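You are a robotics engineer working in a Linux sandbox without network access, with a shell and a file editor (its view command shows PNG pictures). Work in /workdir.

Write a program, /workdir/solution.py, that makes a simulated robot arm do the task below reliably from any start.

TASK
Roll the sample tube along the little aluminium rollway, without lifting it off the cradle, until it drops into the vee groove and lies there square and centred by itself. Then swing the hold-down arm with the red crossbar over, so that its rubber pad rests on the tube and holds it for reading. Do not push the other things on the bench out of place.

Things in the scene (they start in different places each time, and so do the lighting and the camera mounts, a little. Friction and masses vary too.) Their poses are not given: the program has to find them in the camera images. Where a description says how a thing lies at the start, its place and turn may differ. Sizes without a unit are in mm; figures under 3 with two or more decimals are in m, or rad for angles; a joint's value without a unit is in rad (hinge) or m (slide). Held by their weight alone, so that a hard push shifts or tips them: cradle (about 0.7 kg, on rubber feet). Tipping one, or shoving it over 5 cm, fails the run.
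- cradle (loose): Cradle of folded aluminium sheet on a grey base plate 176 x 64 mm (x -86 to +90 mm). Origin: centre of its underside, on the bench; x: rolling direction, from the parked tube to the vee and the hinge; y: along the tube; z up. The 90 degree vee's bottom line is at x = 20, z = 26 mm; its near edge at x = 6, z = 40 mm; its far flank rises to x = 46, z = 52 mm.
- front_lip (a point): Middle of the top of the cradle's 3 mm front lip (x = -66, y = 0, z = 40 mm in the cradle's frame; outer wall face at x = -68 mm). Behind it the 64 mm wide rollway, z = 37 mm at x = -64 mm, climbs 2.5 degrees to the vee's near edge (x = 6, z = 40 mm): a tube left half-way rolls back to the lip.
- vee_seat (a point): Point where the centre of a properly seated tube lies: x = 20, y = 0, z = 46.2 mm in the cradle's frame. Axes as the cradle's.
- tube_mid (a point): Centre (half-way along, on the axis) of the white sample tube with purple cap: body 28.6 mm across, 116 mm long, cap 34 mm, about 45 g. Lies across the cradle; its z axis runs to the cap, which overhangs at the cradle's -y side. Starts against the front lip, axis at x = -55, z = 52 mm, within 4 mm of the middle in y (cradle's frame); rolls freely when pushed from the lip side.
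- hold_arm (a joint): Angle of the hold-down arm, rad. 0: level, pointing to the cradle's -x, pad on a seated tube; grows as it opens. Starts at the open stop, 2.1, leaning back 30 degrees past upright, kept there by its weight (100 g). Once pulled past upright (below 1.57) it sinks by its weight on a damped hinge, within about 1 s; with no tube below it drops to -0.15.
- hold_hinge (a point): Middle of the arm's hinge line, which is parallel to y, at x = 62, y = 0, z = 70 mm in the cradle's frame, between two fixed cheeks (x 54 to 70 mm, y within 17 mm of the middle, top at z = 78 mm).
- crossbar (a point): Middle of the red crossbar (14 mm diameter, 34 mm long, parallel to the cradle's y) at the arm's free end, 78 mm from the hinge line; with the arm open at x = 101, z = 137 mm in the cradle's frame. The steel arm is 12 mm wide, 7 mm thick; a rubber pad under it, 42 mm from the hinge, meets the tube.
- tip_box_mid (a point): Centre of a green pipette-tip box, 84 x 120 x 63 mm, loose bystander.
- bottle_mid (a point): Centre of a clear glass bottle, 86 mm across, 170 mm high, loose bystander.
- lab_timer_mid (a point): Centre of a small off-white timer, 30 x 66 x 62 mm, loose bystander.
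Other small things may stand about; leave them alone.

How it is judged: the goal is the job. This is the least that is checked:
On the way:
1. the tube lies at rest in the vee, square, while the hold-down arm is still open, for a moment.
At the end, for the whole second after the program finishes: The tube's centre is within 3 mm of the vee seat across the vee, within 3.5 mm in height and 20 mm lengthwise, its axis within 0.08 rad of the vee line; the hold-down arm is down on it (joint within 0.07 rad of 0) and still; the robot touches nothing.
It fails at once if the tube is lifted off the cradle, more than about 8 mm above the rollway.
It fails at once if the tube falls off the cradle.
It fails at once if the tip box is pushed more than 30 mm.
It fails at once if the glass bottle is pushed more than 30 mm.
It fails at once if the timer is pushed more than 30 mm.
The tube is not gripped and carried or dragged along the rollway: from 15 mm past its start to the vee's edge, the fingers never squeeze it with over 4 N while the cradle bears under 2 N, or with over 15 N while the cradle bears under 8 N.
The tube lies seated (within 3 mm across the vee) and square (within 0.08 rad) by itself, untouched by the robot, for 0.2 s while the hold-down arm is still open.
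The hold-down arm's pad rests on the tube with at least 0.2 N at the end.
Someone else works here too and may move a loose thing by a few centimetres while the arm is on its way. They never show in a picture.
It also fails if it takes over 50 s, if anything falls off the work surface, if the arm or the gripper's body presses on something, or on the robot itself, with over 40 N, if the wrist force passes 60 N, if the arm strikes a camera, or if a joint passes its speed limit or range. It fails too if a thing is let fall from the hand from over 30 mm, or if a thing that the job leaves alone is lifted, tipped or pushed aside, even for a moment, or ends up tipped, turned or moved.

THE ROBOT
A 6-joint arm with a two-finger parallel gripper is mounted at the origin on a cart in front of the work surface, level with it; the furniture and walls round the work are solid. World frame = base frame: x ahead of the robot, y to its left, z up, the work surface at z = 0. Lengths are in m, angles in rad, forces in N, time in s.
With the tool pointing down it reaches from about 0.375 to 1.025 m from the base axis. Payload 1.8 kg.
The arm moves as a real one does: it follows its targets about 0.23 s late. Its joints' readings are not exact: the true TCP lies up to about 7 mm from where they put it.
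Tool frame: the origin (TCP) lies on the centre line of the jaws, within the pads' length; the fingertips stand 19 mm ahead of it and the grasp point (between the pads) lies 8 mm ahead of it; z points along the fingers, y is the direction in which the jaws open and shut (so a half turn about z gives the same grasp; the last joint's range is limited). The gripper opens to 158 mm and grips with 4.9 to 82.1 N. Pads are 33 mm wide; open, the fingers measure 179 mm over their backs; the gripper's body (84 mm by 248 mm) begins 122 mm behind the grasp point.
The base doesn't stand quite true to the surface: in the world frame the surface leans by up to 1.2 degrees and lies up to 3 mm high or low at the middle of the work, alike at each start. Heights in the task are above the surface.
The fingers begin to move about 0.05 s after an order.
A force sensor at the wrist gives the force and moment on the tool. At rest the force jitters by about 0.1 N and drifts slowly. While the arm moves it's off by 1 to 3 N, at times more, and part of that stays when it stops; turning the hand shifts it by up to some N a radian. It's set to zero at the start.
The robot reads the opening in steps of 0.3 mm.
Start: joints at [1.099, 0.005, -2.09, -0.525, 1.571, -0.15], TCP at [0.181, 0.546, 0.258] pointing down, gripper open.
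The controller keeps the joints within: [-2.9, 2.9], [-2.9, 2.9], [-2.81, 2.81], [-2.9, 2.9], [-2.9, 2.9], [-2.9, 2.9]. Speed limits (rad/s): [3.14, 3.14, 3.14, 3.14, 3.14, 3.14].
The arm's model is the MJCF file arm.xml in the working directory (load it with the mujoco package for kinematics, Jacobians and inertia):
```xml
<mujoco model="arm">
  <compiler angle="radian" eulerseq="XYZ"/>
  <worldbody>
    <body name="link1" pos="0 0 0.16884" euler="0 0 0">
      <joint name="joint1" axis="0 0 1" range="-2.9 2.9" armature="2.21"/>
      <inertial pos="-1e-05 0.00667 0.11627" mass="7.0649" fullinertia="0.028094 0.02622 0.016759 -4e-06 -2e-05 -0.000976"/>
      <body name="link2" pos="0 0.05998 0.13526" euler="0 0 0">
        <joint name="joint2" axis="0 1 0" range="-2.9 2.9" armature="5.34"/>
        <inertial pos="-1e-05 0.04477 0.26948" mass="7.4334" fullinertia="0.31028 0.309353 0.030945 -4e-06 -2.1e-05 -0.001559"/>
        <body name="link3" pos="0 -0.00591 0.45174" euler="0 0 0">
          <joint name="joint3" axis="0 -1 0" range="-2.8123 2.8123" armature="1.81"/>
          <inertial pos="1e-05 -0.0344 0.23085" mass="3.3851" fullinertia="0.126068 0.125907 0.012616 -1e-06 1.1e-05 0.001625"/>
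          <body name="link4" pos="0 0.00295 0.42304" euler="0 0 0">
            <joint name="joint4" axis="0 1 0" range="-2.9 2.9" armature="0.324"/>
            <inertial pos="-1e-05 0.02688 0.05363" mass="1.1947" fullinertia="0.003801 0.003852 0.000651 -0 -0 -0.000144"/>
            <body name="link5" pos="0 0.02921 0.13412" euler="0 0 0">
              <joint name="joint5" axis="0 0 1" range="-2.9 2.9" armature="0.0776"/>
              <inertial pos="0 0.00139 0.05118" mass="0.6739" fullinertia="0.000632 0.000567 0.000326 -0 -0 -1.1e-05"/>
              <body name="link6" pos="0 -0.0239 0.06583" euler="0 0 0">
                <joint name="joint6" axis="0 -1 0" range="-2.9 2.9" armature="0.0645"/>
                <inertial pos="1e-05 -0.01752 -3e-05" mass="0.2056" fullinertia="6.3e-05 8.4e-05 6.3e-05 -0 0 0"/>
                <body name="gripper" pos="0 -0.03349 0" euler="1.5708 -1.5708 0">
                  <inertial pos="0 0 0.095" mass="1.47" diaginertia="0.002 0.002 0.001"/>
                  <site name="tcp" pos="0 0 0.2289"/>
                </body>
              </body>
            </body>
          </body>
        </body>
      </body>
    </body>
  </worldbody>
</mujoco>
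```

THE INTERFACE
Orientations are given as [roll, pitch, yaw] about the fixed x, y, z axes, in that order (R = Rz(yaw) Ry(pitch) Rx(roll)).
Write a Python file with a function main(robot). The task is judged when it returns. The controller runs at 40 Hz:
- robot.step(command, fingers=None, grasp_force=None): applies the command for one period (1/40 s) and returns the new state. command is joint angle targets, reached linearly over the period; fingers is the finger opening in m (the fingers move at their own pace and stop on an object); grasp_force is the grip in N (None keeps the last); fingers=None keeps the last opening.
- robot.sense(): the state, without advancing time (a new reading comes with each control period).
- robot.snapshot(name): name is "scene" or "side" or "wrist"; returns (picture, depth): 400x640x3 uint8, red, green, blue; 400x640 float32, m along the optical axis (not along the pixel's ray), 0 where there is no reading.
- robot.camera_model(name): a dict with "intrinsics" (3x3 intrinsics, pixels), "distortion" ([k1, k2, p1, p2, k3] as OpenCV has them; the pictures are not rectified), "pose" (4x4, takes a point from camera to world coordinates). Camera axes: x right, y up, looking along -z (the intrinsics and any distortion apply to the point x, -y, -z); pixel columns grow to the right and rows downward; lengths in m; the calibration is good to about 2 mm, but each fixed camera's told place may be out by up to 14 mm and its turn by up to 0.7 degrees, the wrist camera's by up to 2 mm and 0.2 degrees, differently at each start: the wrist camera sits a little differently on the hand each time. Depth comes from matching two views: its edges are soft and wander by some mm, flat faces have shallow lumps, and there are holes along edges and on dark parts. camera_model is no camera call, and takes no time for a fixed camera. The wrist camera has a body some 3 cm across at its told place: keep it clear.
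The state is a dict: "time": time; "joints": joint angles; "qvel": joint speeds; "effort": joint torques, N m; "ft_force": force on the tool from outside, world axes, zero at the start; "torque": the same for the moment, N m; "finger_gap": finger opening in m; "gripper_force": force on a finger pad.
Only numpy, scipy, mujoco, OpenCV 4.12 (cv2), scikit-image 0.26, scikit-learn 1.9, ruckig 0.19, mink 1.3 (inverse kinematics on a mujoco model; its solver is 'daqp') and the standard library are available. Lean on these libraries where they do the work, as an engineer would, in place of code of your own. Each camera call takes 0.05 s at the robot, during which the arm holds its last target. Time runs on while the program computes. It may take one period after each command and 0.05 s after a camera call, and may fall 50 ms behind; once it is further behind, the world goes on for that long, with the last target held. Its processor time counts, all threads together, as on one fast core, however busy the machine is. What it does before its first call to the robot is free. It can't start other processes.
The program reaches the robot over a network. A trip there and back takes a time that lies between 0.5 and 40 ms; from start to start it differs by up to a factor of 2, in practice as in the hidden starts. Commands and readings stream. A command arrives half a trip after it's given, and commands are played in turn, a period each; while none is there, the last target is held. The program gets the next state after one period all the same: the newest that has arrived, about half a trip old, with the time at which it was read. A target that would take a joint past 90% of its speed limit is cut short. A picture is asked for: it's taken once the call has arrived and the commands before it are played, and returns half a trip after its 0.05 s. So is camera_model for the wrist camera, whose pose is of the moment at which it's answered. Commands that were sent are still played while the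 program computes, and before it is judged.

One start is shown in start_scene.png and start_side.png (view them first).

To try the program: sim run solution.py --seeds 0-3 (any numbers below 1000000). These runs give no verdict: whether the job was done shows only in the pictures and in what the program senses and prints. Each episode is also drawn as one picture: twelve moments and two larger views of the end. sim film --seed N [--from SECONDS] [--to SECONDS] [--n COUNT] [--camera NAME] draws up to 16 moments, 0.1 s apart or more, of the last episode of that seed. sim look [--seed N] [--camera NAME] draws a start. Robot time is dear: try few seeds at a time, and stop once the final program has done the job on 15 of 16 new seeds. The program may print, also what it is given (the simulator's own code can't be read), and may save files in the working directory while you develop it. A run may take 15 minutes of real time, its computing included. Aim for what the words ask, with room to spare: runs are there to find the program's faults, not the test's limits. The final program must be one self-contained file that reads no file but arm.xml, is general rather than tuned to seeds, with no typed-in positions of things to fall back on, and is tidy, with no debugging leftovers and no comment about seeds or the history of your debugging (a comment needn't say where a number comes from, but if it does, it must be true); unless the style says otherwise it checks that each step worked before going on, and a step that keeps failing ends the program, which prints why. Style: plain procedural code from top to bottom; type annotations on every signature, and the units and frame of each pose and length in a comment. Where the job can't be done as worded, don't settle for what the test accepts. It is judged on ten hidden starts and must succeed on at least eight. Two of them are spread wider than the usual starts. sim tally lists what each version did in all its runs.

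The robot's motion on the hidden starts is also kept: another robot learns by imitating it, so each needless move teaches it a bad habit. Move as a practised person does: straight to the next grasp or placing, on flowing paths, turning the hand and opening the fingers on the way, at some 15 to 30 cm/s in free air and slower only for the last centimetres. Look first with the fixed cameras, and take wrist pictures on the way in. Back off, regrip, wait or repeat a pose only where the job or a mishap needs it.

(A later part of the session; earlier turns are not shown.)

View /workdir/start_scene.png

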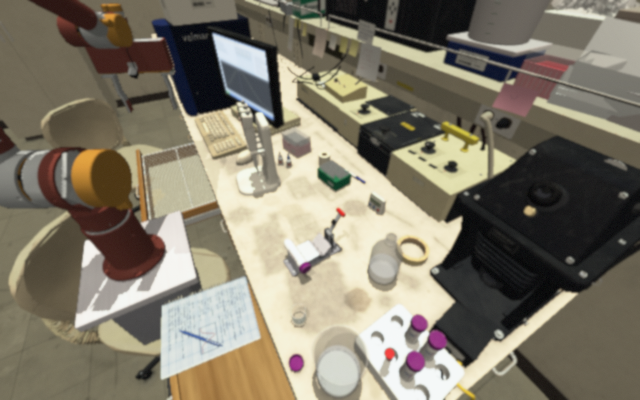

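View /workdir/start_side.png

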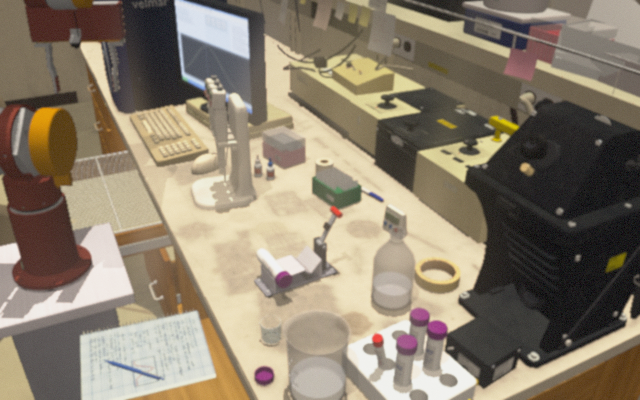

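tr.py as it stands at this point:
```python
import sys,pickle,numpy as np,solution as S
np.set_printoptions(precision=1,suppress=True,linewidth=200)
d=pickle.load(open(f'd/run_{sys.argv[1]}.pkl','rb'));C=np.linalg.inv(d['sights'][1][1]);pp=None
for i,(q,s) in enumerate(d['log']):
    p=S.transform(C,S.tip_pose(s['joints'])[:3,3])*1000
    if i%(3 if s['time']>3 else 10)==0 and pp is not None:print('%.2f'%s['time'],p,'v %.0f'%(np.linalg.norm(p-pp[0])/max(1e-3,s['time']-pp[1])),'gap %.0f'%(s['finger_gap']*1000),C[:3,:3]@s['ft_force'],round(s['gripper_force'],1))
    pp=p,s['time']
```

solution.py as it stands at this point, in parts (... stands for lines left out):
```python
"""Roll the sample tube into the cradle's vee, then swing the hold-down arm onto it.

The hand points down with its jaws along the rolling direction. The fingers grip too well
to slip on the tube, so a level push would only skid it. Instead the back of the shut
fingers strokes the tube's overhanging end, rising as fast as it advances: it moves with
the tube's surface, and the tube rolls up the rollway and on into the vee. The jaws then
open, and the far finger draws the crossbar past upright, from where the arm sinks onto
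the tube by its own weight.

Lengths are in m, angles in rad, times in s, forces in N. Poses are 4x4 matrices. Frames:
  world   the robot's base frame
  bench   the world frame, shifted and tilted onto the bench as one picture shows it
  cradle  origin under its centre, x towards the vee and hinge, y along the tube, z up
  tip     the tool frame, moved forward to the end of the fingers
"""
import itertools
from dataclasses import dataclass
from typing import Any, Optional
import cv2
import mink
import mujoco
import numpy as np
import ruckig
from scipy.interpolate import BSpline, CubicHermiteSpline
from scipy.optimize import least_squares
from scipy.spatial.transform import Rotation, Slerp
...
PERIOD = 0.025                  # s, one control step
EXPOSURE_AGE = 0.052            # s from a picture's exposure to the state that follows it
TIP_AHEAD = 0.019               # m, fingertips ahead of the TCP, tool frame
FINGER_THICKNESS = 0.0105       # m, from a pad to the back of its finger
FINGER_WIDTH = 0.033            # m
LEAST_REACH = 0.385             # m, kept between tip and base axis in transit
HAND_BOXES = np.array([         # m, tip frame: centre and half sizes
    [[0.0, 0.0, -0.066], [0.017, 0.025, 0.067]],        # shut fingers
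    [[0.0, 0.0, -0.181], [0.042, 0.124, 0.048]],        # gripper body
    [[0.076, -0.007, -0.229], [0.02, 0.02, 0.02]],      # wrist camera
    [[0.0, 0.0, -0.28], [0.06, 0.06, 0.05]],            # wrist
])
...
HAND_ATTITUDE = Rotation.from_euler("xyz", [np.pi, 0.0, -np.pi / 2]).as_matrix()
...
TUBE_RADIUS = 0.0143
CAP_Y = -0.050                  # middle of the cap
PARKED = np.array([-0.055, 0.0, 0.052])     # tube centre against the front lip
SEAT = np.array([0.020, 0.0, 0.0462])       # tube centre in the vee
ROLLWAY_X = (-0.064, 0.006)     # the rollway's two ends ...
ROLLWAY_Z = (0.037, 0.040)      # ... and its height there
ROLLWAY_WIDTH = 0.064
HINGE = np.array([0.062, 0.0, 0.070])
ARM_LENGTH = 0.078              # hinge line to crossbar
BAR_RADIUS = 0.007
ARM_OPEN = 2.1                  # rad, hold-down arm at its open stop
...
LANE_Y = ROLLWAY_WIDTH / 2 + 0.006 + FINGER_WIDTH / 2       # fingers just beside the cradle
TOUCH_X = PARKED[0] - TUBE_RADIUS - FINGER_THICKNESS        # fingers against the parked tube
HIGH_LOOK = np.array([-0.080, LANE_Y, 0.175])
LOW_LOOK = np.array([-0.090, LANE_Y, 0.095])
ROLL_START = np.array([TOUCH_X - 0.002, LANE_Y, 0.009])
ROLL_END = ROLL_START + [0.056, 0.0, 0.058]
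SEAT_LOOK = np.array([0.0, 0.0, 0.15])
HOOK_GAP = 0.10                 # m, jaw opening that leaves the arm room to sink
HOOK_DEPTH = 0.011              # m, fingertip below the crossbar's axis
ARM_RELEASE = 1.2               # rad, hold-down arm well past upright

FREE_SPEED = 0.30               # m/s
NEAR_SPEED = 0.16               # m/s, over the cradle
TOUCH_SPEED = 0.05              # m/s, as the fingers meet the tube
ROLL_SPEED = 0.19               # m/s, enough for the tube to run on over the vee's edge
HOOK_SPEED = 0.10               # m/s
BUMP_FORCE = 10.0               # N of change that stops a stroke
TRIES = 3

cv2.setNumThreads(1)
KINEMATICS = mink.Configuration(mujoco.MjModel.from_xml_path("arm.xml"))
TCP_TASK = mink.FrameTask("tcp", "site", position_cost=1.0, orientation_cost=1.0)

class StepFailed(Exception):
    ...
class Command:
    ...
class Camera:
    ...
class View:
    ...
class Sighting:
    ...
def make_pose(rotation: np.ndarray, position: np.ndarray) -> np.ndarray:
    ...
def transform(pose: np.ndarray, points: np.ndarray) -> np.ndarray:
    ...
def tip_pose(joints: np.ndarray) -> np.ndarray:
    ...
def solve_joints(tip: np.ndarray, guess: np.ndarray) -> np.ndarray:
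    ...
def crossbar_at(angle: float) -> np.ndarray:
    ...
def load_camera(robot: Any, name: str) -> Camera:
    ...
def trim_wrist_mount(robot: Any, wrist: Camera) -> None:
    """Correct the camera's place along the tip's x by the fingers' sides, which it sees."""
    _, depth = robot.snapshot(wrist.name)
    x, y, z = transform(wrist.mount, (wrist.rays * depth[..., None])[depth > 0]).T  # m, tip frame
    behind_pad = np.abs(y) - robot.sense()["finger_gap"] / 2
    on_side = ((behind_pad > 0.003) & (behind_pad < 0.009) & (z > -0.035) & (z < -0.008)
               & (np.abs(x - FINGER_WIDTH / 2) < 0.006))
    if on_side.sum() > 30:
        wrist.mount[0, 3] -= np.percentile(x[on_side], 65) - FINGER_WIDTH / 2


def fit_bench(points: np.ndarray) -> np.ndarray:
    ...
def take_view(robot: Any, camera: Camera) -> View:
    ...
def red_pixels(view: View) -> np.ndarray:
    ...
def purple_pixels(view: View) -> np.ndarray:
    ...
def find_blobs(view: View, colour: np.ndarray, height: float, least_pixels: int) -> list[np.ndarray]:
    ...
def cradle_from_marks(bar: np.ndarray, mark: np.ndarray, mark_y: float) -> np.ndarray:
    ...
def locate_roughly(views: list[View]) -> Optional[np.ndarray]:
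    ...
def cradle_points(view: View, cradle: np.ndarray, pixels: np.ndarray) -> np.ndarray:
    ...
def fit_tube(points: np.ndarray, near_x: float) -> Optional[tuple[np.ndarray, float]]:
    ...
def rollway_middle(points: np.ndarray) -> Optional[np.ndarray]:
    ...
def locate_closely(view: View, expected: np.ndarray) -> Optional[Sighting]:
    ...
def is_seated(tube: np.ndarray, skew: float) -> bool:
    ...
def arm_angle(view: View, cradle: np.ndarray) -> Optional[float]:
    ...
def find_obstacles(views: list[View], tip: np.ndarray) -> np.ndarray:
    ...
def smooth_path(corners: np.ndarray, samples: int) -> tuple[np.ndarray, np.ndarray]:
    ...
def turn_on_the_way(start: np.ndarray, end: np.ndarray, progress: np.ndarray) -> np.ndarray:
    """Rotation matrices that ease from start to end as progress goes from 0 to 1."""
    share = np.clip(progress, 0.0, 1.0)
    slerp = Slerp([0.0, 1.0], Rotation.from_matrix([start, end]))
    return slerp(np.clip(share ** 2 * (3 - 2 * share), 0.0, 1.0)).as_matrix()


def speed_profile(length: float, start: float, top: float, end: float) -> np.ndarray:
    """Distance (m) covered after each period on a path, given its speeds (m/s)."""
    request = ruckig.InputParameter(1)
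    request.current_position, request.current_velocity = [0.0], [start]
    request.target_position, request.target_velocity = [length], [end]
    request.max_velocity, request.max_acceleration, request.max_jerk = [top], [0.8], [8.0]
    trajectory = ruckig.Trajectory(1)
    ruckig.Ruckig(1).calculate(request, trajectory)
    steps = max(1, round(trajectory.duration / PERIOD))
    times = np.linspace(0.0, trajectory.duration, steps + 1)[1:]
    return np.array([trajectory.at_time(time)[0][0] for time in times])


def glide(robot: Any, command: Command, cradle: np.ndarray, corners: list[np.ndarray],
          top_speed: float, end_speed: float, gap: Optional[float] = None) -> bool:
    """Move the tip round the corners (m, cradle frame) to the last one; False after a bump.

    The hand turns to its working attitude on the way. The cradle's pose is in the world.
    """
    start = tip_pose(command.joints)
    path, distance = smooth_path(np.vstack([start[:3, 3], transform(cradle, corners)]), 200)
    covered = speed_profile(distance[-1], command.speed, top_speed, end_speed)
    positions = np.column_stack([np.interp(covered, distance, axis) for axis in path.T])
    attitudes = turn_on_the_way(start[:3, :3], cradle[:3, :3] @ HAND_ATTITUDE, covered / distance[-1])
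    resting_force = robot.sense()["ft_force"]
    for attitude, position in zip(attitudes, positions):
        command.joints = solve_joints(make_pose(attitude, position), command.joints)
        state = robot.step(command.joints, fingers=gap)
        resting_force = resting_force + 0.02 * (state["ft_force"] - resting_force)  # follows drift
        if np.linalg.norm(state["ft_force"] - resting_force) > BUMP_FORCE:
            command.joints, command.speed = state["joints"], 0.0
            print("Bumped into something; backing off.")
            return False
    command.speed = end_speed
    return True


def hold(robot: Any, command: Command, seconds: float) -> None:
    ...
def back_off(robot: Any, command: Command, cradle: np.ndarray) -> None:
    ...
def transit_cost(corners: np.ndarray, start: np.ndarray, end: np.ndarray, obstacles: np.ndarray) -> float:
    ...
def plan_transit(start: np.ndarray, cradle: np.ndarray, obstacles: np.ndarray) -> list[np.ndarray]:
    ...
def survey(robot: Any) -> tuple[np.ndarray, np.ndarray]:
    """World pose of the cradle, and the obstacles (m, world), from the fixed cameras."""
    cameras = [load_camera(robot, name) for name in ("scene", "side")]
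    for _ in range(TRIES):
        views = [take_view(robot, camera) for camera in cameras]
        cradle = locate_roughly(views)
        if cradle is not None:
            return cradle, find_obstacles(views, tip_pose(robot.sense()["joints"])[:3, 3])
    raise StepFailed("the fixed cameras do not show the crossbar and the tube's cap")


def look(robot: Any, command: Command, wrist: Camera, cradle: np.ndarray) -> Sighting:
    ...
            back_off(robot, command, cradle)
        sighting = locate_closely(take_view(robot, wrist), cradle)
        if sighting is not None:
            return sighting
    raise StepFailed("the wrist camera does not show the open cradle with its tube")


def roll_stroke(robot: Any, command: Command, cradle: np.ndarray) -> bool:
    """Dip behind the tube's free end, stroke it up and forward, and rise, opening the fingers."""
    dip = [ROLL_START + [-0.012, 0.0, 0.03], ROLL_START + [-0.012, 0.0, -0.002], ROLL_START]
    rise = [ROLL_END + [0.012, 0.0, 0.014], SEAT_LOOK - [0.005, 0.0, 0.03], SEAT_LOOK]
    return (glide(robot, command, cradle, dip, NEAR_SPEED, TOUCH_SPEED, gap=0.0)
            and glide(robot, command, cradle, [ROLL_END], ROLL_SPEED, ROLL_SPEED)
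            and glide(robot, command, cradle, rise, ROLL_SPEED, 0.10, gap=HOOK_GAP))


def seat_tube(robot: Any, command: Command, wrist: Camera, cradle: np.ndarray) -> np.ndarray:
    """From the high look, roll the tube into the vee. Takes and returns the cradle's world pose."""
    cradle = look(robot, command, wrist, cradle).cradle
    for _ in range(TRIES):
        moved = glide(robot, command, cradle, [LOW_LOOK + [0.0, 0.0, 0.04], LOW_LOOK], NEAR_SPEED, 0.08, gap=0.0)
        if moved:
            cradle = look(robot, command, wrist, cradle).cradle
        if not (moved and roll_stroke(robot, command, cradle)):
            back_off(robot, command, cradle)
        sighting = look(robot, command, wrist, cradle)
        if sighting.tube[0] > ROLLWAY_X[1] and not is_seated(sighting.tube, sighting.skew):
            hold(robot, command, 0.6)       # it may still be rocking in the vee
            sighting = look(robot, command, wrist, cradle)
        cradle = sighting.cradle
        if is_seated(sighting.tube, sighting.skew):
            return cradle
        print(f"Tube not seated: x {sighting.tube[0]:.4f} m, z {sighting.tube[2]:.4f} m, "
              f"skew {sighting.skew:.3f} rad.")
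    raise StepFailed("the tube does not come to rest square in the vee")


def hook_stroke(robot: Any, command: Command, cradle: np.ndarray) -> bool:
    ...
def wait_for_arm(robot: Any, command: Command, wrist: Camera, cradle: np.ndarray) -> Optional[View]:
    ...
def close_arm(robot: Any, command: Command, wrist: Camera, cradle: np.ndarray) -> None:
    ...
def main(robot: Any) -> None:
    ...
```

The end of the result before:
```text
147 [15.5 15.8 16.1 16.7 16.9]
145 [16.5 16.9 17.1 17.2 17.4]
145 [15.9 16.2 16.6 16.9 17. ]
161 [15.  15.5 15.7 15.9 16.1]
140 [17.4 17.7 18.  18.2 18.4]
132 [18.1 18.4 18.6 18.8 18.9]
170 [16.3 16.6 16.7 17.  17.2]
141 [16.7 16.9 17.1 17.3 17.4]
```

```bash
cd /workdir; sed -i 's/x\[on_side\], 65/x[on_side], 80/' solution.py; cat solution.py tail.py > dev.py; sim run dev.py --seeds 0-1 | tee o.txt; python tr.py $(grep -m1 'log ' o.txt | awk '{print $2}') | awk '$1>4.2 && $1<8.2'
```

```text
seed 0: ran (10.43 s, 0.11 s of it while the program computed)
  peaks (forces smoothed over 0.04 s; joint_speed as a share of its limit): {'wrist_N': 2.11, 'joint_speed': 0.27}
  printed:
    rough [ 490.6 -171.1    0. ] 0.103
    3.47 [ 499.6 -178.9    3.6] 0.097 tube [-57.    0.   51.9] -0.003 tip [-87.5  77.2 205.5]
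    4.08 [ 499.5 -178.2    3.5] 0.101 tube [-56.9   0.   51.8] -0.000 tip [-87.9  52.6 118.3]
    6.03 [ 499.1 -179.2    3.5] 0.112 tube [17.5  0.  48.1] -0.052 tip [ -1.7  10.1 127.7]
    8.56 arm 0.373 (array([19.7,  0. , 46.7]), -0.0)
    8.84 arm 0.009 (array([19.4,  0. , 46.8]), 0.009)
    9.12 arm 0.006 (array([19.5,  0. , 46.7]), 0.0)
    Done: the tube is seated and the hold-down arm rests on it.
    log 606930204460
seed 1: ran (16.08 s, 0.11 s of it while the program computed)
  peaks (forces smoothed over 0.04 s; joint_speed as a share of its limit): {'wrist_N': 4.49, 'joint_speed': 0.26}
  printed:
    rough [ 489.2 -156.    -0. ] 0.359
    3.17 [ 487.2 -152.3    6.5] 0.359 tube [-56.    0.   51.7] -0.024 tip [-72.6  74.6 194. ]
    3.77 [ 487.  -153.4    5.8] 0.360 tube [-55.6   0.   51.6] 0.000 tip [-87.9  53.5 118. ]
    5.71 [ 487.4 -153.6    4.6] 0.365 tube [ 2.2  0.  54.4] -0.106 tip [ -2.6   9.2 128.6]
    Tube not seated: x 0.0022 m, z 0.0544 m, skew -0.106 rad.
    6.66 none
    8.00 none
    8.92 [ 493.2 -166.1    6.3] 0.498 tube [18.9  0.  46.1] 0.158 tip [-70.8  77.8 201.7]
    11.59 [ 507.  -148.5    4.6] 0.324 tube [19.9  0.  46.1] 0.027 tip [-21.1  -3.2 128.8]
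    14.23 arm 0.415 (array([20. ,  0. , 46.8]), 0.035)
    14.50 arm 0.003 (array([20. ,  0. , 46.8]), 0.03)
    14.78 arm 0.004 (array([20.4,  0. , 46.8]), 0.029)
    Done: the tube is seated and the hold-down arm rests on it.
    log 612383826370
seed 0 drawn, picture: /workdir/pics/film_20_0.png
seed 1 drawn, picture: /workdir/pics/film_20_1.png
2 run
4.22 [-88.4  52.3 104.1] v 59 gap 0 [-0.3 -6.   0.1] 0.0
4.30 [-87.4  51.3  99.7] v 67 gap 0 [-0.1 -5.8  1.2] 0.0
4.38 [-87.   50.9  93.1] v 100 gap 0 [-0.9 -4.3  0.9] 0.0
4.45 [-87.3  50.7  84. ] v 130 gap 0 [ 0.3 -4.7 -0.3] 0.0
4.53 [-87.8  50.6  73.4] v 146 gap 0 [ 0.3 -4.2 -0.3] 0.0
4.60 [-88.2  50.5  62. ] v 153 gap 0 [ 0.4 -4.8  0.1] 0.0
4.67 [-88.5  50.3  50.3] v 157 gap 0 [-0.5 -6.6 -0.1] 0.0
4.75 [-88.6  50.2  38.4] v 159 gap 0 [-1.2 -6.4  0.9] 0.0
4.83 [-88.4  49.9  27.4] v 138 gap 0 [-0.3 -5.3 -1.9] 0.0
4.90 [-88.4  50.   19.1] v 101 gap 0 [-0.4 -6.7 -0.3] 0.0
4.97 [-87.2  51.2  14.4] v 48 gap 0 [-1.  -5.5 -1.8] 0.0
5.05 [-82.6  50.8  14.8] v 78 gap 0 [-1.2 -5.8 -1.8] 0.0
5.12 [-75.9  50.8  17.6] v 86 gap 0 [-1.1 -5.5 -1. ] 0.0
5.20 [-70.9  52.1  21.4] v 110 gap 0 [-1.6 -6.2 -2.3] 0.0
5.28 [-62.6  52.1  28.9] v 163 gap 0 [-0.9 -6.6 -0.9] 0.0
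5.35 [-53.   51.9  38.1] v 178 gap 0 [ 0.  -5.2  0.8] 0.0
5.42 [-43.6  51.8  47.6] v 180 gap 3 [-1.  -5.  -0.8] 0.0
5.50 [-34.2  51.7  57.5] v 182 gap 19 [-1.3 -5.3 -0. ] 0.0
5.58 [-26.   49.2  67.8] v 179 gap 40 [-0.5 -4.3  0.8] 0.0
5.65 [-19.3  44.3  78.1] v 173 gap 62 [-1.4 -5.9  1. ] 0.0
5.72 [-13.4  39.4  87.6] v 164 gap 85 [ 1.2 -4.8  1.2] 0.0
5.80 [-10.2  30.6  96.5] v 170 gap 97 [ 0.5 -6.   0.1] 0.0
5.88 [ -7.5  22.4 106. ] v 176 gap 99 [ 0.1 -6.4  0.5] 0.0
5.95 [ -5.   14.7 116.7] v 177 gap 100 [ 1.2 -6.3  0.6] 0.0
6.10 [ -0.2   5.6 137.4] v 128 gap 100 [ 0.4 -5.2  1.6] 0.0
6.17 [  0.9   3.9 143.6] v 67 gap 100 [-1.  -5.8  1.6] 0.0
6.25 [  2.3   3.3 147.8] v 67 gap 100 [-1.8 -4.7 -0.4] 0.0
6.33 [  6.7  -0.  153.4] v 124 gap 100 [-2.3 -6.8  0.3] 0.0
6.40 [ 15.9  -2.5 161.3] v 189 gap 100 [-1.7 -5.2  0. ] 0.0
6.47 [ 26.9  -4.1 166.5] v 140 gap 100 [-1.3 -5.6  1.5] 0.0
6.55 [ 37.2  -4.  167.8] v 144 gap 100 [-2.  -6.3 -0.1] 0.0
6.62 [ 48.5  -4.2 167.7] v 154 gap 100 [-0.9 -5.4  1. ] 0.0
6.70 [ 58.3  -3.8 164.4] v 130 gap 100 [ 2.5 -5.9  2.5] 0.0
6.78 [ 64.   -2.9 156.3] v 137 gap 100 [ 0.3 -5.7  0.1] 0.0
6.85 [ 67.1  -2.7 146.9] v 127 gap 100 [ 0.5 -5.6  0.3] 0.0
6.92 [ 70.7  -3.5 140.2] v 87 gap 100 [-0.1 -5.1  0.5] 0.0
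7.00 [ 71.5  -3.5 134.7] v 80 gap 100 [ 0.7 -5.4  0.4] 0.0
7.08 [ 68.5  -1.9 129.6] v 76 gap 100 [-0.2 -5.6 -0.6] 0.0
7.15 [ 65.6   0.2 127.1] v 59 gap 100 [ 1.2 -4.9  1.3] 0.0
7.22 [ 59.7   2.9 125.1] v 100 gap 100 [-0.3 -4.4 -1.5] 0.0
7.30 [ 54.7   2.9 127.5] v 83 gap 100 [ 0.8 -5.  -0.5] 0.2
7.38 [ 48.9   2.2 130.8] v 91 gap 100 [ 1.3 -4.4 -0.3] 0.3
7.45 [ 42.3   1.  133.8] v 99 gap 100 [ 0.  -3.7  0.3] 0.2
7.53 [ 35.4  -0.  136.1] v 99 gap 100 [ 0.6 -4.3  0.2] 0.3
7.60 [ 27.9  -0.8 137.3] v 104 gap 100 [ 0.4 -4.9  0.2] 0.2
7.67 [ 19.8  -1.2 137.3] v 111 gap 100 [-0.7 -5.3  0.5] 0.2
7.75 [ 11.2  -1.  136. ] v 118 gap 100 [-0.8 -5.1  1. ] 0.2
7.83 [  2.3  -0.2 133.7] v 125 gap 100 [ 0.5 -4.7 -0.3] 0.1
7.90 [ -6.    0.3 131.8] v 106 gap 100 [-0.7 -4.5 -0.6] 0.1
7.97 [-10.6  -0.2 134. ] v 68 gap 100 [-2.2 -4.9 -2.3] 0.0
8.05 [-11.3  -2.1 141.1] v 103 gap 100 [-0.1 -5.2 -0.3] 0.0
8.12 [-14.3  -1.4 146.2] v 81 gap 100 [-0.8 -5.5  1.1] 0.0
```

```bash
cd /workdir; sim film --seed 0 --from 5.0 --to 6.1 --n 12 --camera wrist; sim film --seed 1 --from 4.7 --to 5.8 --n 12 --camera wrist; python -c "
import cv2,numpy as np,glob,os
f=sorted(glob.glob('pics/part_*'),key=os.path.getmtime)[-2:];o=[]
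for n in f:
    im=cv2.imread(n);t=[]
    for r in range(3):
        for c in range(4):
            a=im[r*225:(r+1)*225,c*300:(c+1)*300];z=cv2.resize(a[30:150,85:195],None,fx=2.8,fy=2.8,interpolation=cv2.INTER_CUBIC);z[:14,:70]=a[:14,:70];t.append(z)
    o+=[np.hstack(t[:6]),np.hstack(t[6:])]
cv2.imwrite('a.png',np.vstack(o))" 2>&1; cat > z2.py <<'E'
import cv2,numpy as np,glob,os,sys
f=sorted(glob.glob('pics/part_*'),key=os.path.getmtime)[-int(sys.argv[1]):];o=[]
for n in f:
    im=cv2.imread(n);t=[]
    for r in range(3):
        for c in range(4):
            a=im[r*225:(r+1)*225,c*300:(c+1)*300];z=cv2.resize(a[30:150,85:195],None,fx=2.8,fy=2.8,interpolation=cv2.INTER_CUBIC);z[:14,:70]=a[:14,:70];t.append(z)
    o+=[np.hstack(t[:6]),np.hstack(t[6:])]
cv2.imwrite('a.png',np.vstack(o))
E
```

View /workdir/a.png

```text
picture: /workdir/pics/part_3_0.png
picture: /workdir/pics/part_4_1.png
```

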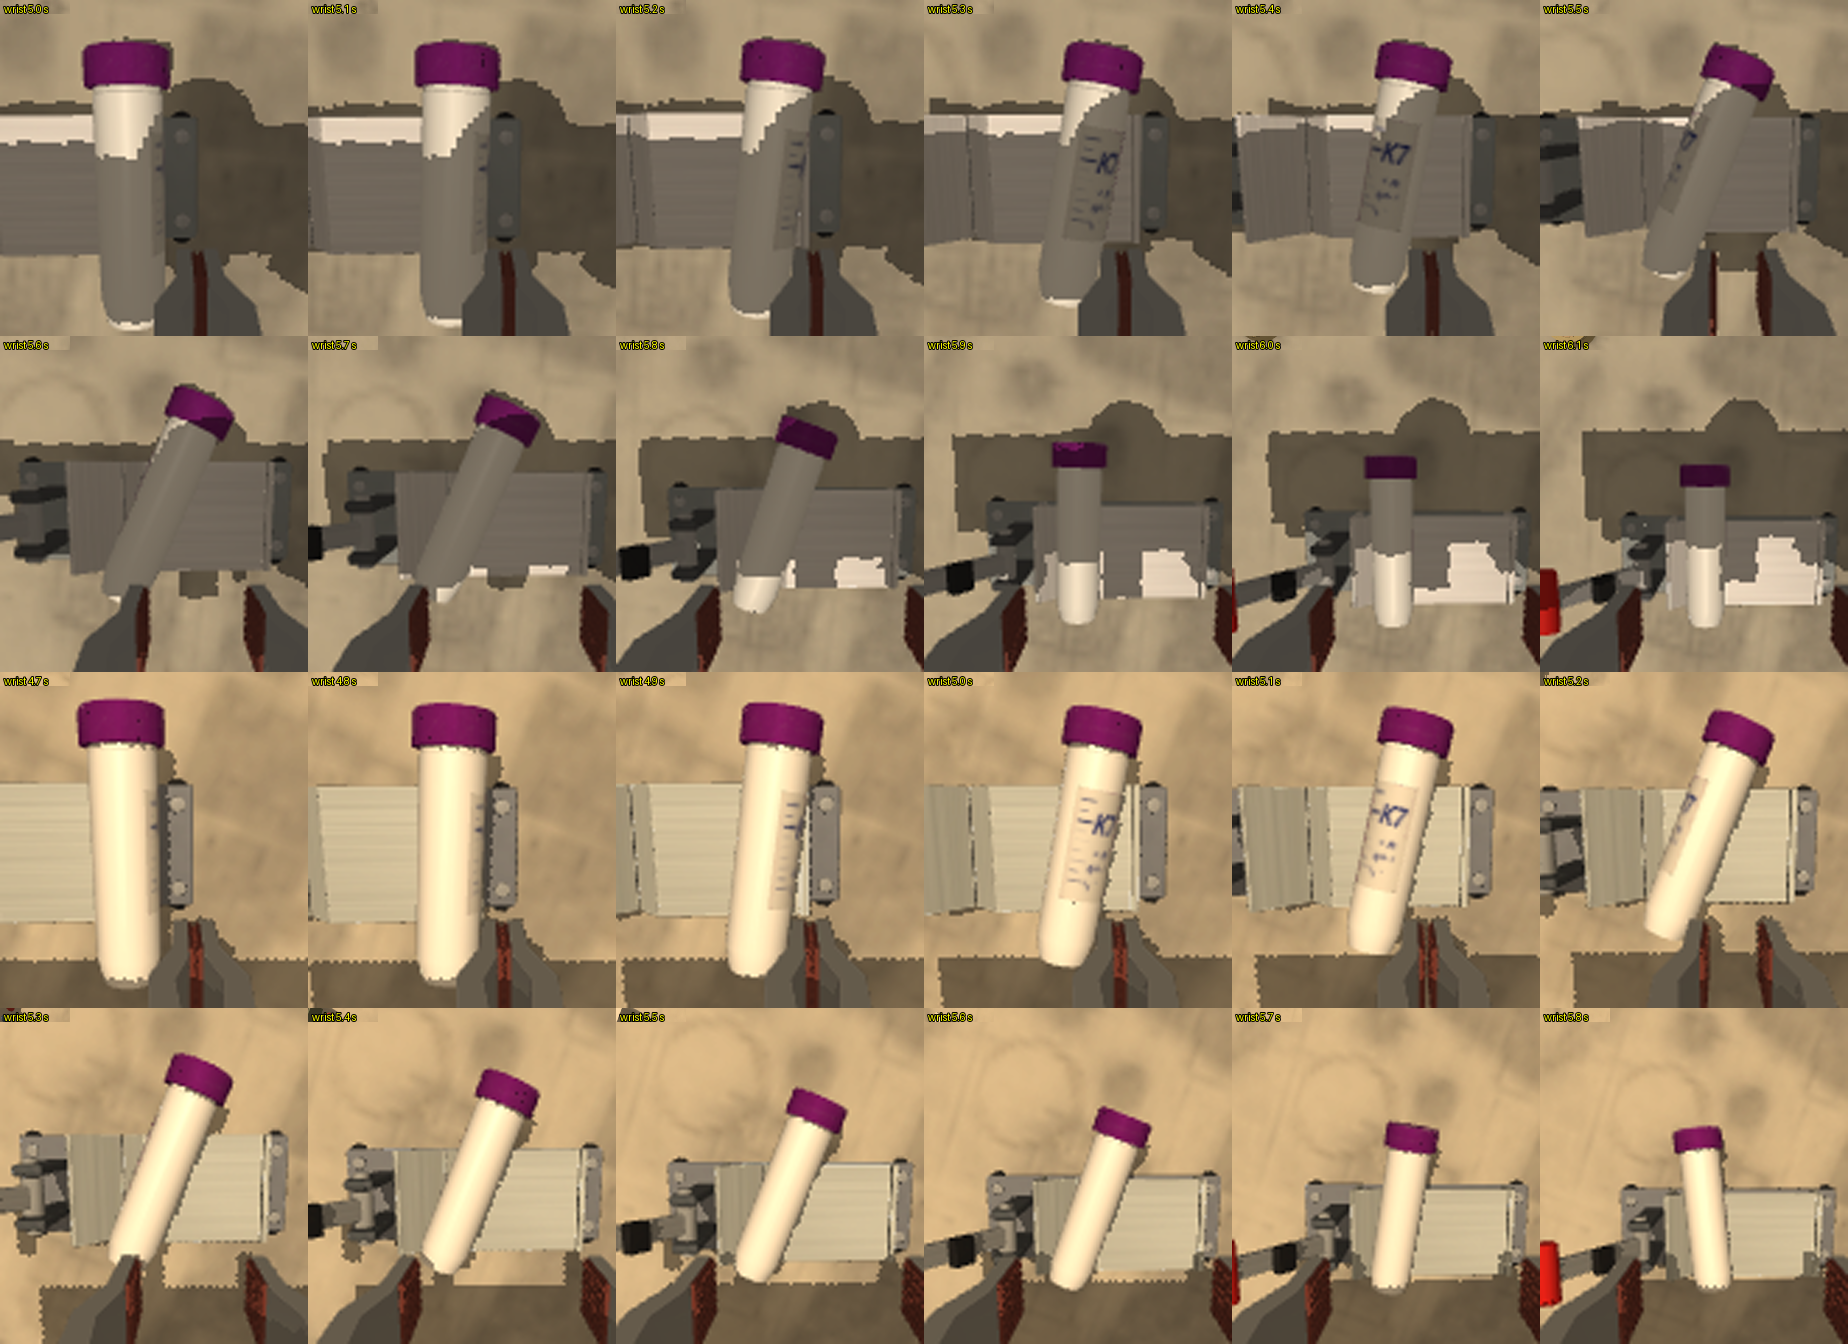

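```bash
cd /workdir; cat > idn.py <<'E'
import pickle,glob,numpy as np,cv2
from scipy.optimize import least_squares
from scipy.signal import lfilter
np.set_printoptions(precision=4,suppress=True,linewidth=220)
runs=[pickle.load(open(f,'rb'))['log'] for f in sorted(glob.glob('d/run_*'))]
dt=.005
def prep(L):
    t=np.array([s['time'] for q,s in L]);c=np.array([q for q,s in L]);m=np.array([s['joints'] for q,s in L]);T=np.arange(t[0]-.025,t[-1],dt)
    tt=np.sort(np.r_[t-.0249,t]);cc=np.repeat(c,2,0);cc=np.vstack([cc[:1],cc[:-1]])
    return t,m,T,np.column_stack([np.interp(T,tt,cc[:,j]) for j in range(6)])
R=[prep(L) for L in runs]
def sim(r,j,p):
    t,m,T,C=r;u=C[:,j]-C[0,j]
    for tau in p[1:3]:
        a=np.exp(-dt/abs(tau));u=lfilter([1-a],[1,-a],u)
    return np.interp(t-p[0],T,u)+C[0,j]
for j in range(6):
    f=least_squares(lambda p:np.concatenate([sim(r,j,p)-r[1][:,j] for r in R]),[.05,.12,.03],loss='soft_l1',f_scale=.002);print(j,f.x,np.std(f.fun))
    if j==0:P=f.x
img=np.full((1200,1800,3),255,np.uint8);r=R[2]
for k,j in enumerate((0,1,2,3)):
    y0=150+300*k;e=r[1][:,j]-sim(r,j,P);v=np.gradient(sim(r,j,P),r[0]);cv2.line(img,(0,y0),(1800,y0),(0,0,0))
    for y,c in((e*15000,(0,0,255)),(np.tanh(v/.1)*100,(255,0,0))):cv2.polylines(img,[np.c_[r[0]*190,y0-y].astype(np.int32)],False,c,2)
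cv2.imwrite('a.png',img)
E
python idn.py
```

View /workdir/a.png

```text
0 [0.0848 0.0794 0.0794] 0.0026477711666230306
1 [0.125  0.1063 0.0172] 0.0039682556544464185
2 [0.125  0.1221 0.0014] 0.0023788758520871334
3 [0.075  0.1209 0.0566] 0.0034100558276954035
4 [0.153  0.7138 0.714 ] 0.0005795413393217504
5 [0.0933 0.1299 0.0256] 0.001457283348515629
```

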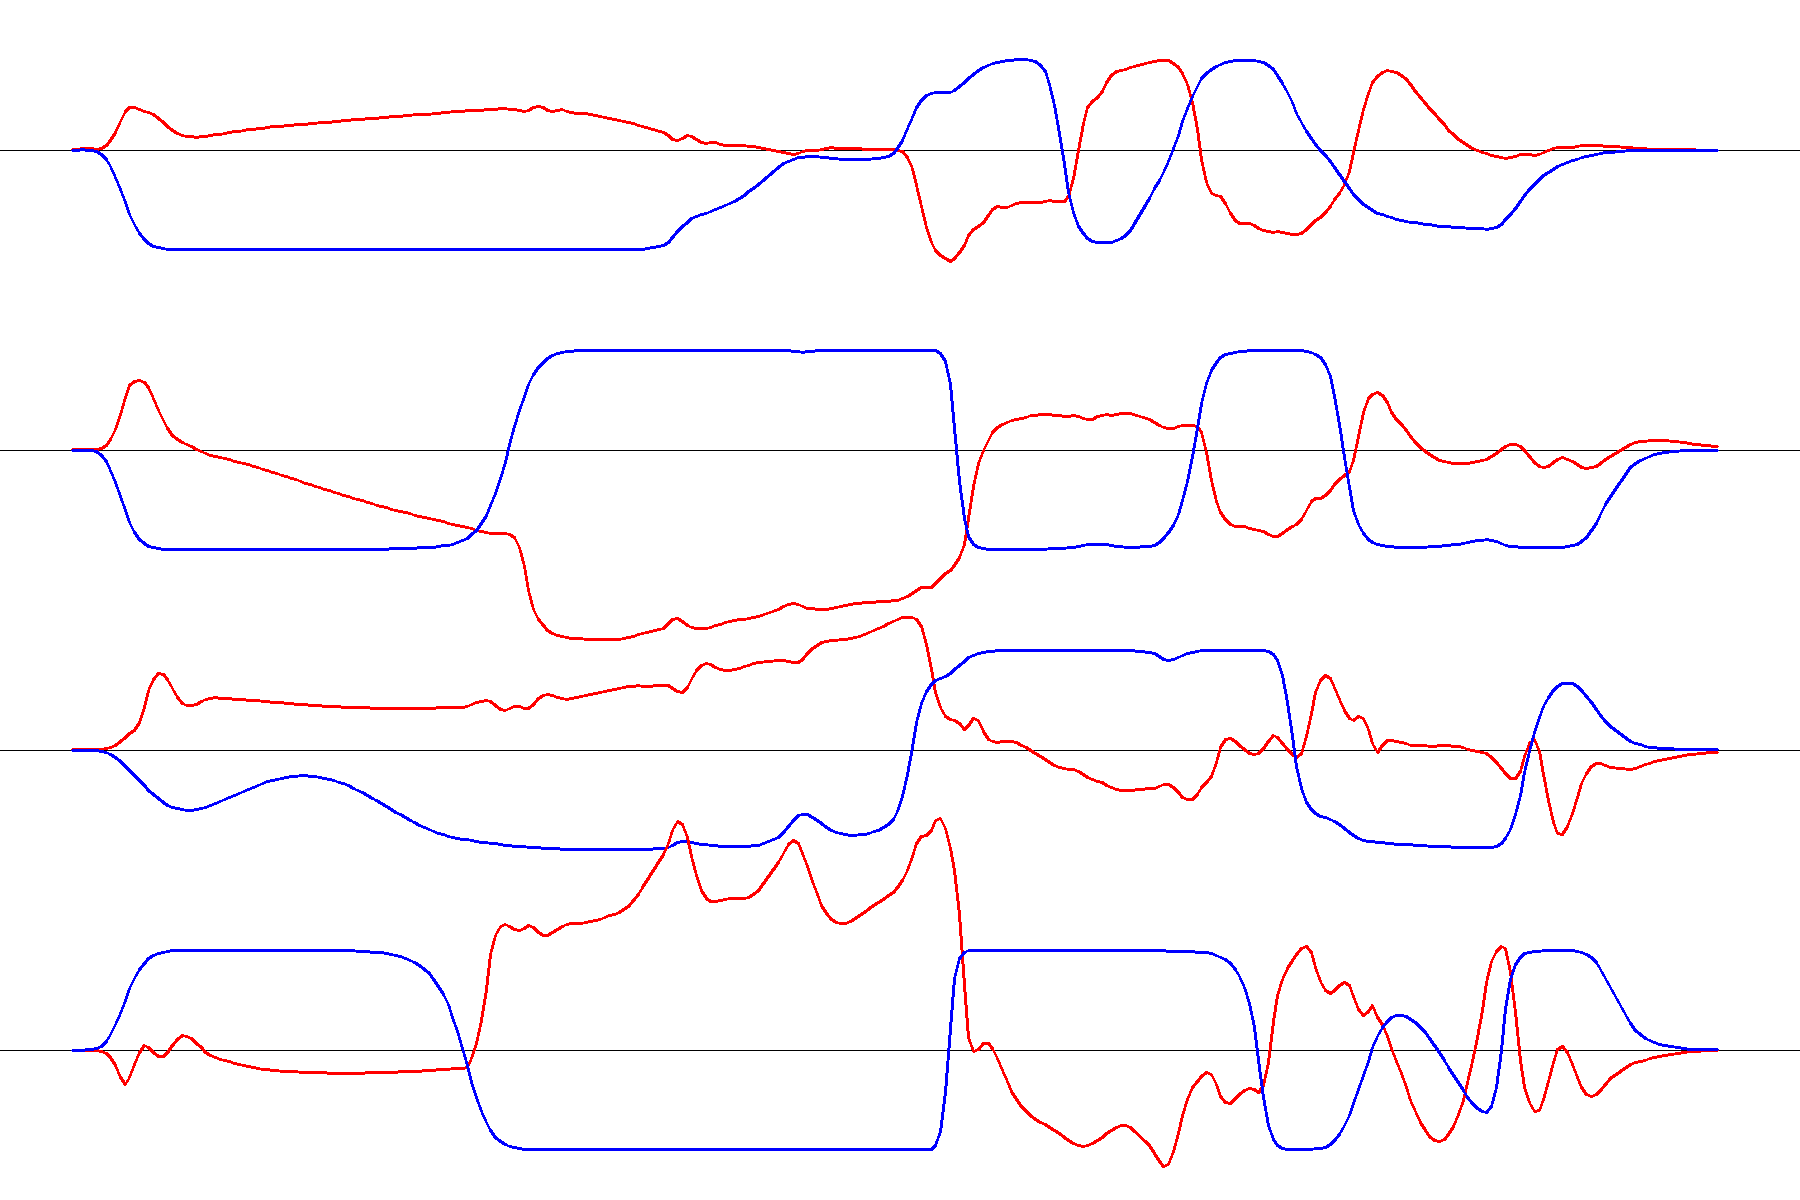

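```bash
cd /workdir; python - <<'E'
s=open('solution.py').read()
def rep(a,b):
    global s
    assert s.count(a)==1,a
    s=s.replace(a,b)
def between(a,b,t):
    global s
    i=s.index(a);j=s.index(b,i);s=s[:i]+t+s[j:]
between("The hand points down","Lengths are in m",'''The hand points down with its jaws along the rolling direction. The fingers grip too well
to slip on the tube, so a level push would only skid it. Instead the back of the shut
fingers brushes it forward and upward, with the motion of its surface, which sets it
rolling up the rollway and into the vee. The jaws then open, and the far finger draws the
crossbar past upright, from where the arm sinks onto the tube by its own weight.

''')
between("LANE_Y =","HOOK_GAP =",'''HIGH_LOOK = np.array([-0.075, 0.0, 0.175])
LOW_LOOK = np.array([-0.090, 0.0, 0.095])
TOUCH = np.array([PARKED[0] - TUBE_RADIUS - FINGER_THICKNESS, 0.0, 0.049])  # meeting the tube
BRUSH_SLOPE = 0.58              # rad above level
RUN_UP = 0.045                  # m along the brush, before it meets the tube
FOLLOW_THROUGH = 0.060          # m along the brush, after it meets the tube
ABOVE_TUBE = 0.075              # m, height from which the fingers may open or shut
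SEAT_LOOK = np.array([0.0, 0.0, 0.15])
''')
between("TOUCH_SPEED =","HOOK_SPEED =",'''BRUSH_SPEED = 0.38              # m/s, enough for the tube to run on over the vee's edge
''')
rep("BUMP_FORCE = 10","ACCELERATION = 0.8              # m/s^2\nBRUSH_ACCELERATION = 2.5        # m/s^2\nBUMP_FORCE = 10")
rep("def speed_profile(length: float, start: float, top: float, end: float)","def speed_profile(length: float, start: float, top: float, end: float, acceleration: float)")
rep("    request.max_velocity, request.max_acceleration, request.max_jerk = [top], [0.8], [8.0]\n","    request.max_velocity, request.max_acceleration = [top], [acceleration]\n    request.max_jerk = [acceleration / (2 * PERIOD)]\n")
rep("gap: Optional[float] = None) -> bool","gap: Optional[float] = None,\n          acceleration: float = ACCELERATION) -> bool")
rep("top_speed, end_speed)","top_speed, end_speed, acceleration)")
rep('''    resting_force = robot.sense()["ft_force"]
''','''    state = robot.sense()
    resting_force = state["ft_force"]
''')
rep('''        state = robot.step(command.joints, fingers=gap)
''','''        height = (tip_pose(state["joints"])[:3, 3] - cradle[:3, 3]) @ cradle[:3, 2]  # m, cradle frame
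        state = robot.step(command.joints, fingers=gap if height > ABOVE_TUBE else None)
''')
between("def roll_stroke","def seat_tube",'''def roll_stroke(robot: Any, command: Command, cradle: np.ndarray, speed: float) -> bool:
    """Dip behind the tube, brush it up and forward at speed (m/s), and rise, opening the fingers."""
    along = np.array([np.cos(BRUSH_SLOPE), 0.0, np.sin(BRUSH_SLOPE)])   # cradle frame
    start, end = TOUCH - RUN_UP * along, TOUCH + FOLLOW_THROUGH * along
    return (glide(robot, command, cradle, [start + [0.0, 0.0, 0.03], start], NEAR_SPEED, 0.0, gap=0.0)
            and glide(robot, command, cradle, [end], speed, speed, acceleration=BRUSH_ACCELERATION)
            and glide(robot, command, cradle, [end + 0.025 * along, SEAT_LOOK], NEAR_SPEED, 0.10,
                      gap=HOOK_GAP, acceleration=BRUSH_ACCELERATION))


''')
rep("roll_stroke(robot, command, cradle))","roll_stroke(robot, command, cradle, BRUSH_SPEED))")
rep("    for _ in range(TRIES):\n        moved","    for _ in range(1):\n        moved")
open('solution.py','w').write(s)
E
cat >> tail.py <<'E'
_m2=main
def main(robot):
    try:_m2(robot)
    finally:
        L=_G['r'].log;C=np.linalg.inv(_G['sights'][1][1]) if len(_G['sights'])>1 else None
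        if C is not None:
            t=np.array([s['time'] for q,s in L]);P=np.array([transform(C,tip_pose(s['joints'])[:3,3]) for q,s in L])*1000
            for i in range(1,len(t)-1):
                if P[i,0]<-80<=P[i+1,0] and P[i,2]<80:
                    u=(-80-P[i,0])/(P[i+1,0]-P[i,0]);print('touch t %.2f'%t[i],P[i]+u*(P[i+1]-P[i]),'v',(P[i+2]-P[i])/(t[i+2]-t[i]),'low',P[np.argmin(P[:,2])],'r %.3f'%np.hypot(*tip_pose(L[np.argmin(P[:,2])][0])[:2,3]))
E
cat solution.py tail.py > dev.py; sim run dev.py --seeds 0-1 | tee o.txt; python tr.py $(grep -m1 'log ' o.txt | awk '{print $2}') | awk '$1>4.2 && $1<7'
```

```text
seed 0: ran (10.81 s, 0.07 s of it while the program computed)
  peaks (forces smoothed over 0.04 s; joint_speed as a share of its limit): {'wrist_N': 3.29, 'joint_speed': 0.29}
  printed:
    rough [ 491.3 -172.2    0. ] 0.080
    3.56 [ 499.3 -179.2    3.3] 0.103 tube [-56.6   0.   52. ] 0.015 tip [-81.   25.4 207.2]
    4.17 [ 499.  -179.1    3.4] 0.109 tube [-56.8   0.   51.7] 0.003 tip [-87.4  -0.8 119.1]
    5.69 [ 499.3 -178.9    3.4] 0.106 tube [16.2  0.  47.9] -0.086 tip [-10.   -3.3 123.2]
    6.38 [ 499.3 -179.     3.9] 0.107 tube [19.2  0.  46.6] 0.006 tip [ -0.5   0.1 148.9]
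    8.93 arm 0.473 (array([19.3,  0. , 46.6]), -0.008)
    9.22 arm 0.003 (array([19.1,  0. , 46.5]), -0.004)
    9.50 arm 0.004 (array([19.4,  0. , 46.5]), -0.006)
    Done: the tube is seated and the hold-down arm rests on it.
    log 738511765914
    touch t 5.27 [-80.   -2.9  48.2] v [279.8 -19.9 177.7] low [-113.9   -3.2   30.7] r 0.469
seed 1: ran (10.77 s, 0.12 s of it while the program computed)
  peaks (forces smoothed over 0.04 s; joint_speed as a share of its limit): {'wrist_N': 3.38, 'joint_speed': 0.29}
  printed:
    rough [ 489.2 -156.    -0. ] 0.359
    3.59 [ 487.1 -153.6    6.4] 0.361 tube [-56.1   0.   51.8] 0.002 tip [-69.4  12.4 203.7]
    4.18 [ 487.  -154.6    5.5] 0.365 tube [-55.9   0.   51.5] -0.004 tip [-86.8  -1.4 120.5]
    5.70 [ 487.4 -154.3    4.6] 0.373 tube [10.9  0.  53.4] 0.026 tip [-10.6  -2.2 124.5]
    6.38 [ 487.6 -154.2    5.1] 0.358 tube [20.1  0.  46.1] 0.003 tip [ -0.9   0.  149.8]
    8.92 arm 0.502 (array([19.9,  0. , 46.4]), -0.011)
    9.18 arm -0.0 (array([19.5,  0. , 46.4]), -0.003)
    9.46 arm -0.0 (array([19.6,  0. , 46.2]), -0.004)
    Done: the tube is seated and the hold-down arm rests on it.
    log 737968691526
    touch t 5.26 [-80.   -2.2  48.9] v [268.1 -27.5 175. ] low [-114.9   -3.5   30.9] r 0.453
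seed 0 drawn, picture: /workdir/pics/film_22_0.png
seed 1 drawn, picture: /workdir/pics/film_22_1.png
2 run
4.27 [-88.9  -1.  107.3] v 93 gap 0 [-0.5 -6.  -0.9] 0.0
4.34 [-88.9  -1.7 102.7] v 55 gap 0 [-0.3 -5.5 -0.3] 0.0
4.42 [-90.1  -2.9  98. ] v 79 gap 0 [-0.4 -5.   1. ] 0.0
4.49 [-93.6  -3.3  90.7] v 121 gap 0 [ 0.1 -4.5 -0. ] 0.0
4.57 [-98.1  -3.4  81.6] v 140 gap 0 [ 0.4 -5.  -0.3] 0.0
4.64 [-102.6   -3.8   71.6] v 148 gap 0 [ 0.7 -5.3  0.1] 0.0
4.72 [-106.5   -4.1   60.9] v 153 gap 0 [-1.  -5.9  0.2] 0.0
4.79 [-109.9   -4.1   50.1] v 148 gap 0 [-0.9 -5.8 -0.8] 0.0
4.87 [-112.4   -3.9   40.8] v 116 gap 0 [-0.3 -5.9 -0.6] 0.0
4.94 [-113.9   -3.7   34.5] v 71 gap 0 [ 0.1 -5.3 -0.2] 0.0
5.02 [-114.    -3.4   31.3] v 34 gap 0 [-0.3 -5.5 -0.8] 0.0
5.09 [-113.2   -3.    31. ] v 34 gap 0 [-5.  -6.1 -0.6] 0.0
5.17 [-104.   -1.   34.] v 160 gap 0 [-3.6 -6.5 -4.3] 0.0
5.24 [-86.9  -2.2  43.9] v 309 gap 0 [-0.6 -7.  -0.3] 0.0
5.32 [-66.1  -3.8  57. ] v 342 gap 0 [ 0.  -6.  -2.4] 0.0
5.39 [-45.6  -4.5  72.1] v 332 gap 0 [-0.  -4.  -1.9] 0.0
5.47 [-29.4  -5.2  88.2] v 283 gap 0 [ 0.6 -5.9  1.1] 0.0
5.54 [-19.6  -4.7 101.2] v 187 gap 7 [ 0.7 -5.2  1.7] 0.0
5.62 [-14.1  -3.5 112. ] v 158 gap 26 [-0.5 -4.3  0.1] 0.0
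5.77 [ -5.9  -3.4 134.4] v 147 gap 70 [ 0.9 -6.2  1.3] 0.0
5.84 [ -3.7  -3.7 141.6] v 75 gap 91 [ 0.5 -6.4  0.9] 0.0
5.92 [ -3.3  -2.5 144.5] v 34 gap 98 [ 0.1 -5.5  0.6] 0.0
5.99 [ -2.8  -1.5 146.1] v 23 gap 100 [ 0.2 -4.8 -0. ] 0.0
6.07 [ -2.1  -0.9 147.4] v 19 gap 100 [-0.3 -5.   0.4] 0.0
6.14 [ -1.4  -0.5 148.2] v 13 gap 100 [-0.5 -5.2  0. ] 0.0
6.22 [ -1.   -0.2 148.7] v 9 gap 100 [-0.5 -5.8  0.1] 0.0
6.29 [ -0.6   0.  149.1] v 7 gap 100 [-0.7 -5.7 -0. ] 0.0
6.45 [ -0.2   0.1 149.6] v 3 gap 100 [-0.4 -5.2 -0.1] 0.0
6.53 [ -0.1   0.2 149.8] v 2 gap 100 [-0.6 -5.4 -0.3] 0.0
6.60 [  0.1   0.3 150.1] v 9 gap 100 [-0.9 -5.6 -0.5] 0.0
6.67 [  1.7   0.5 151.6] v 45 gap 100 [-1.1 -5.4 -0.5] 0.0
6.75 [  6.5   0.3 156. ] v 110 gap 100 [-1.3 -5.7 -1. ] 0.0
6.83 [ 15.8  -0.8 163.1] v 173 gap 100 [ 0.2 -5.9  1.3] 0.0
6.90 [ 26.3  -1.5 167.2] v 136 gap 100 [-1.3 -5.8  2.5] 0.0
6.97 [ 36.5  -1.1 168.4] v 142 gap 100 [-0.5 -5.3  0.7] 0.0
```

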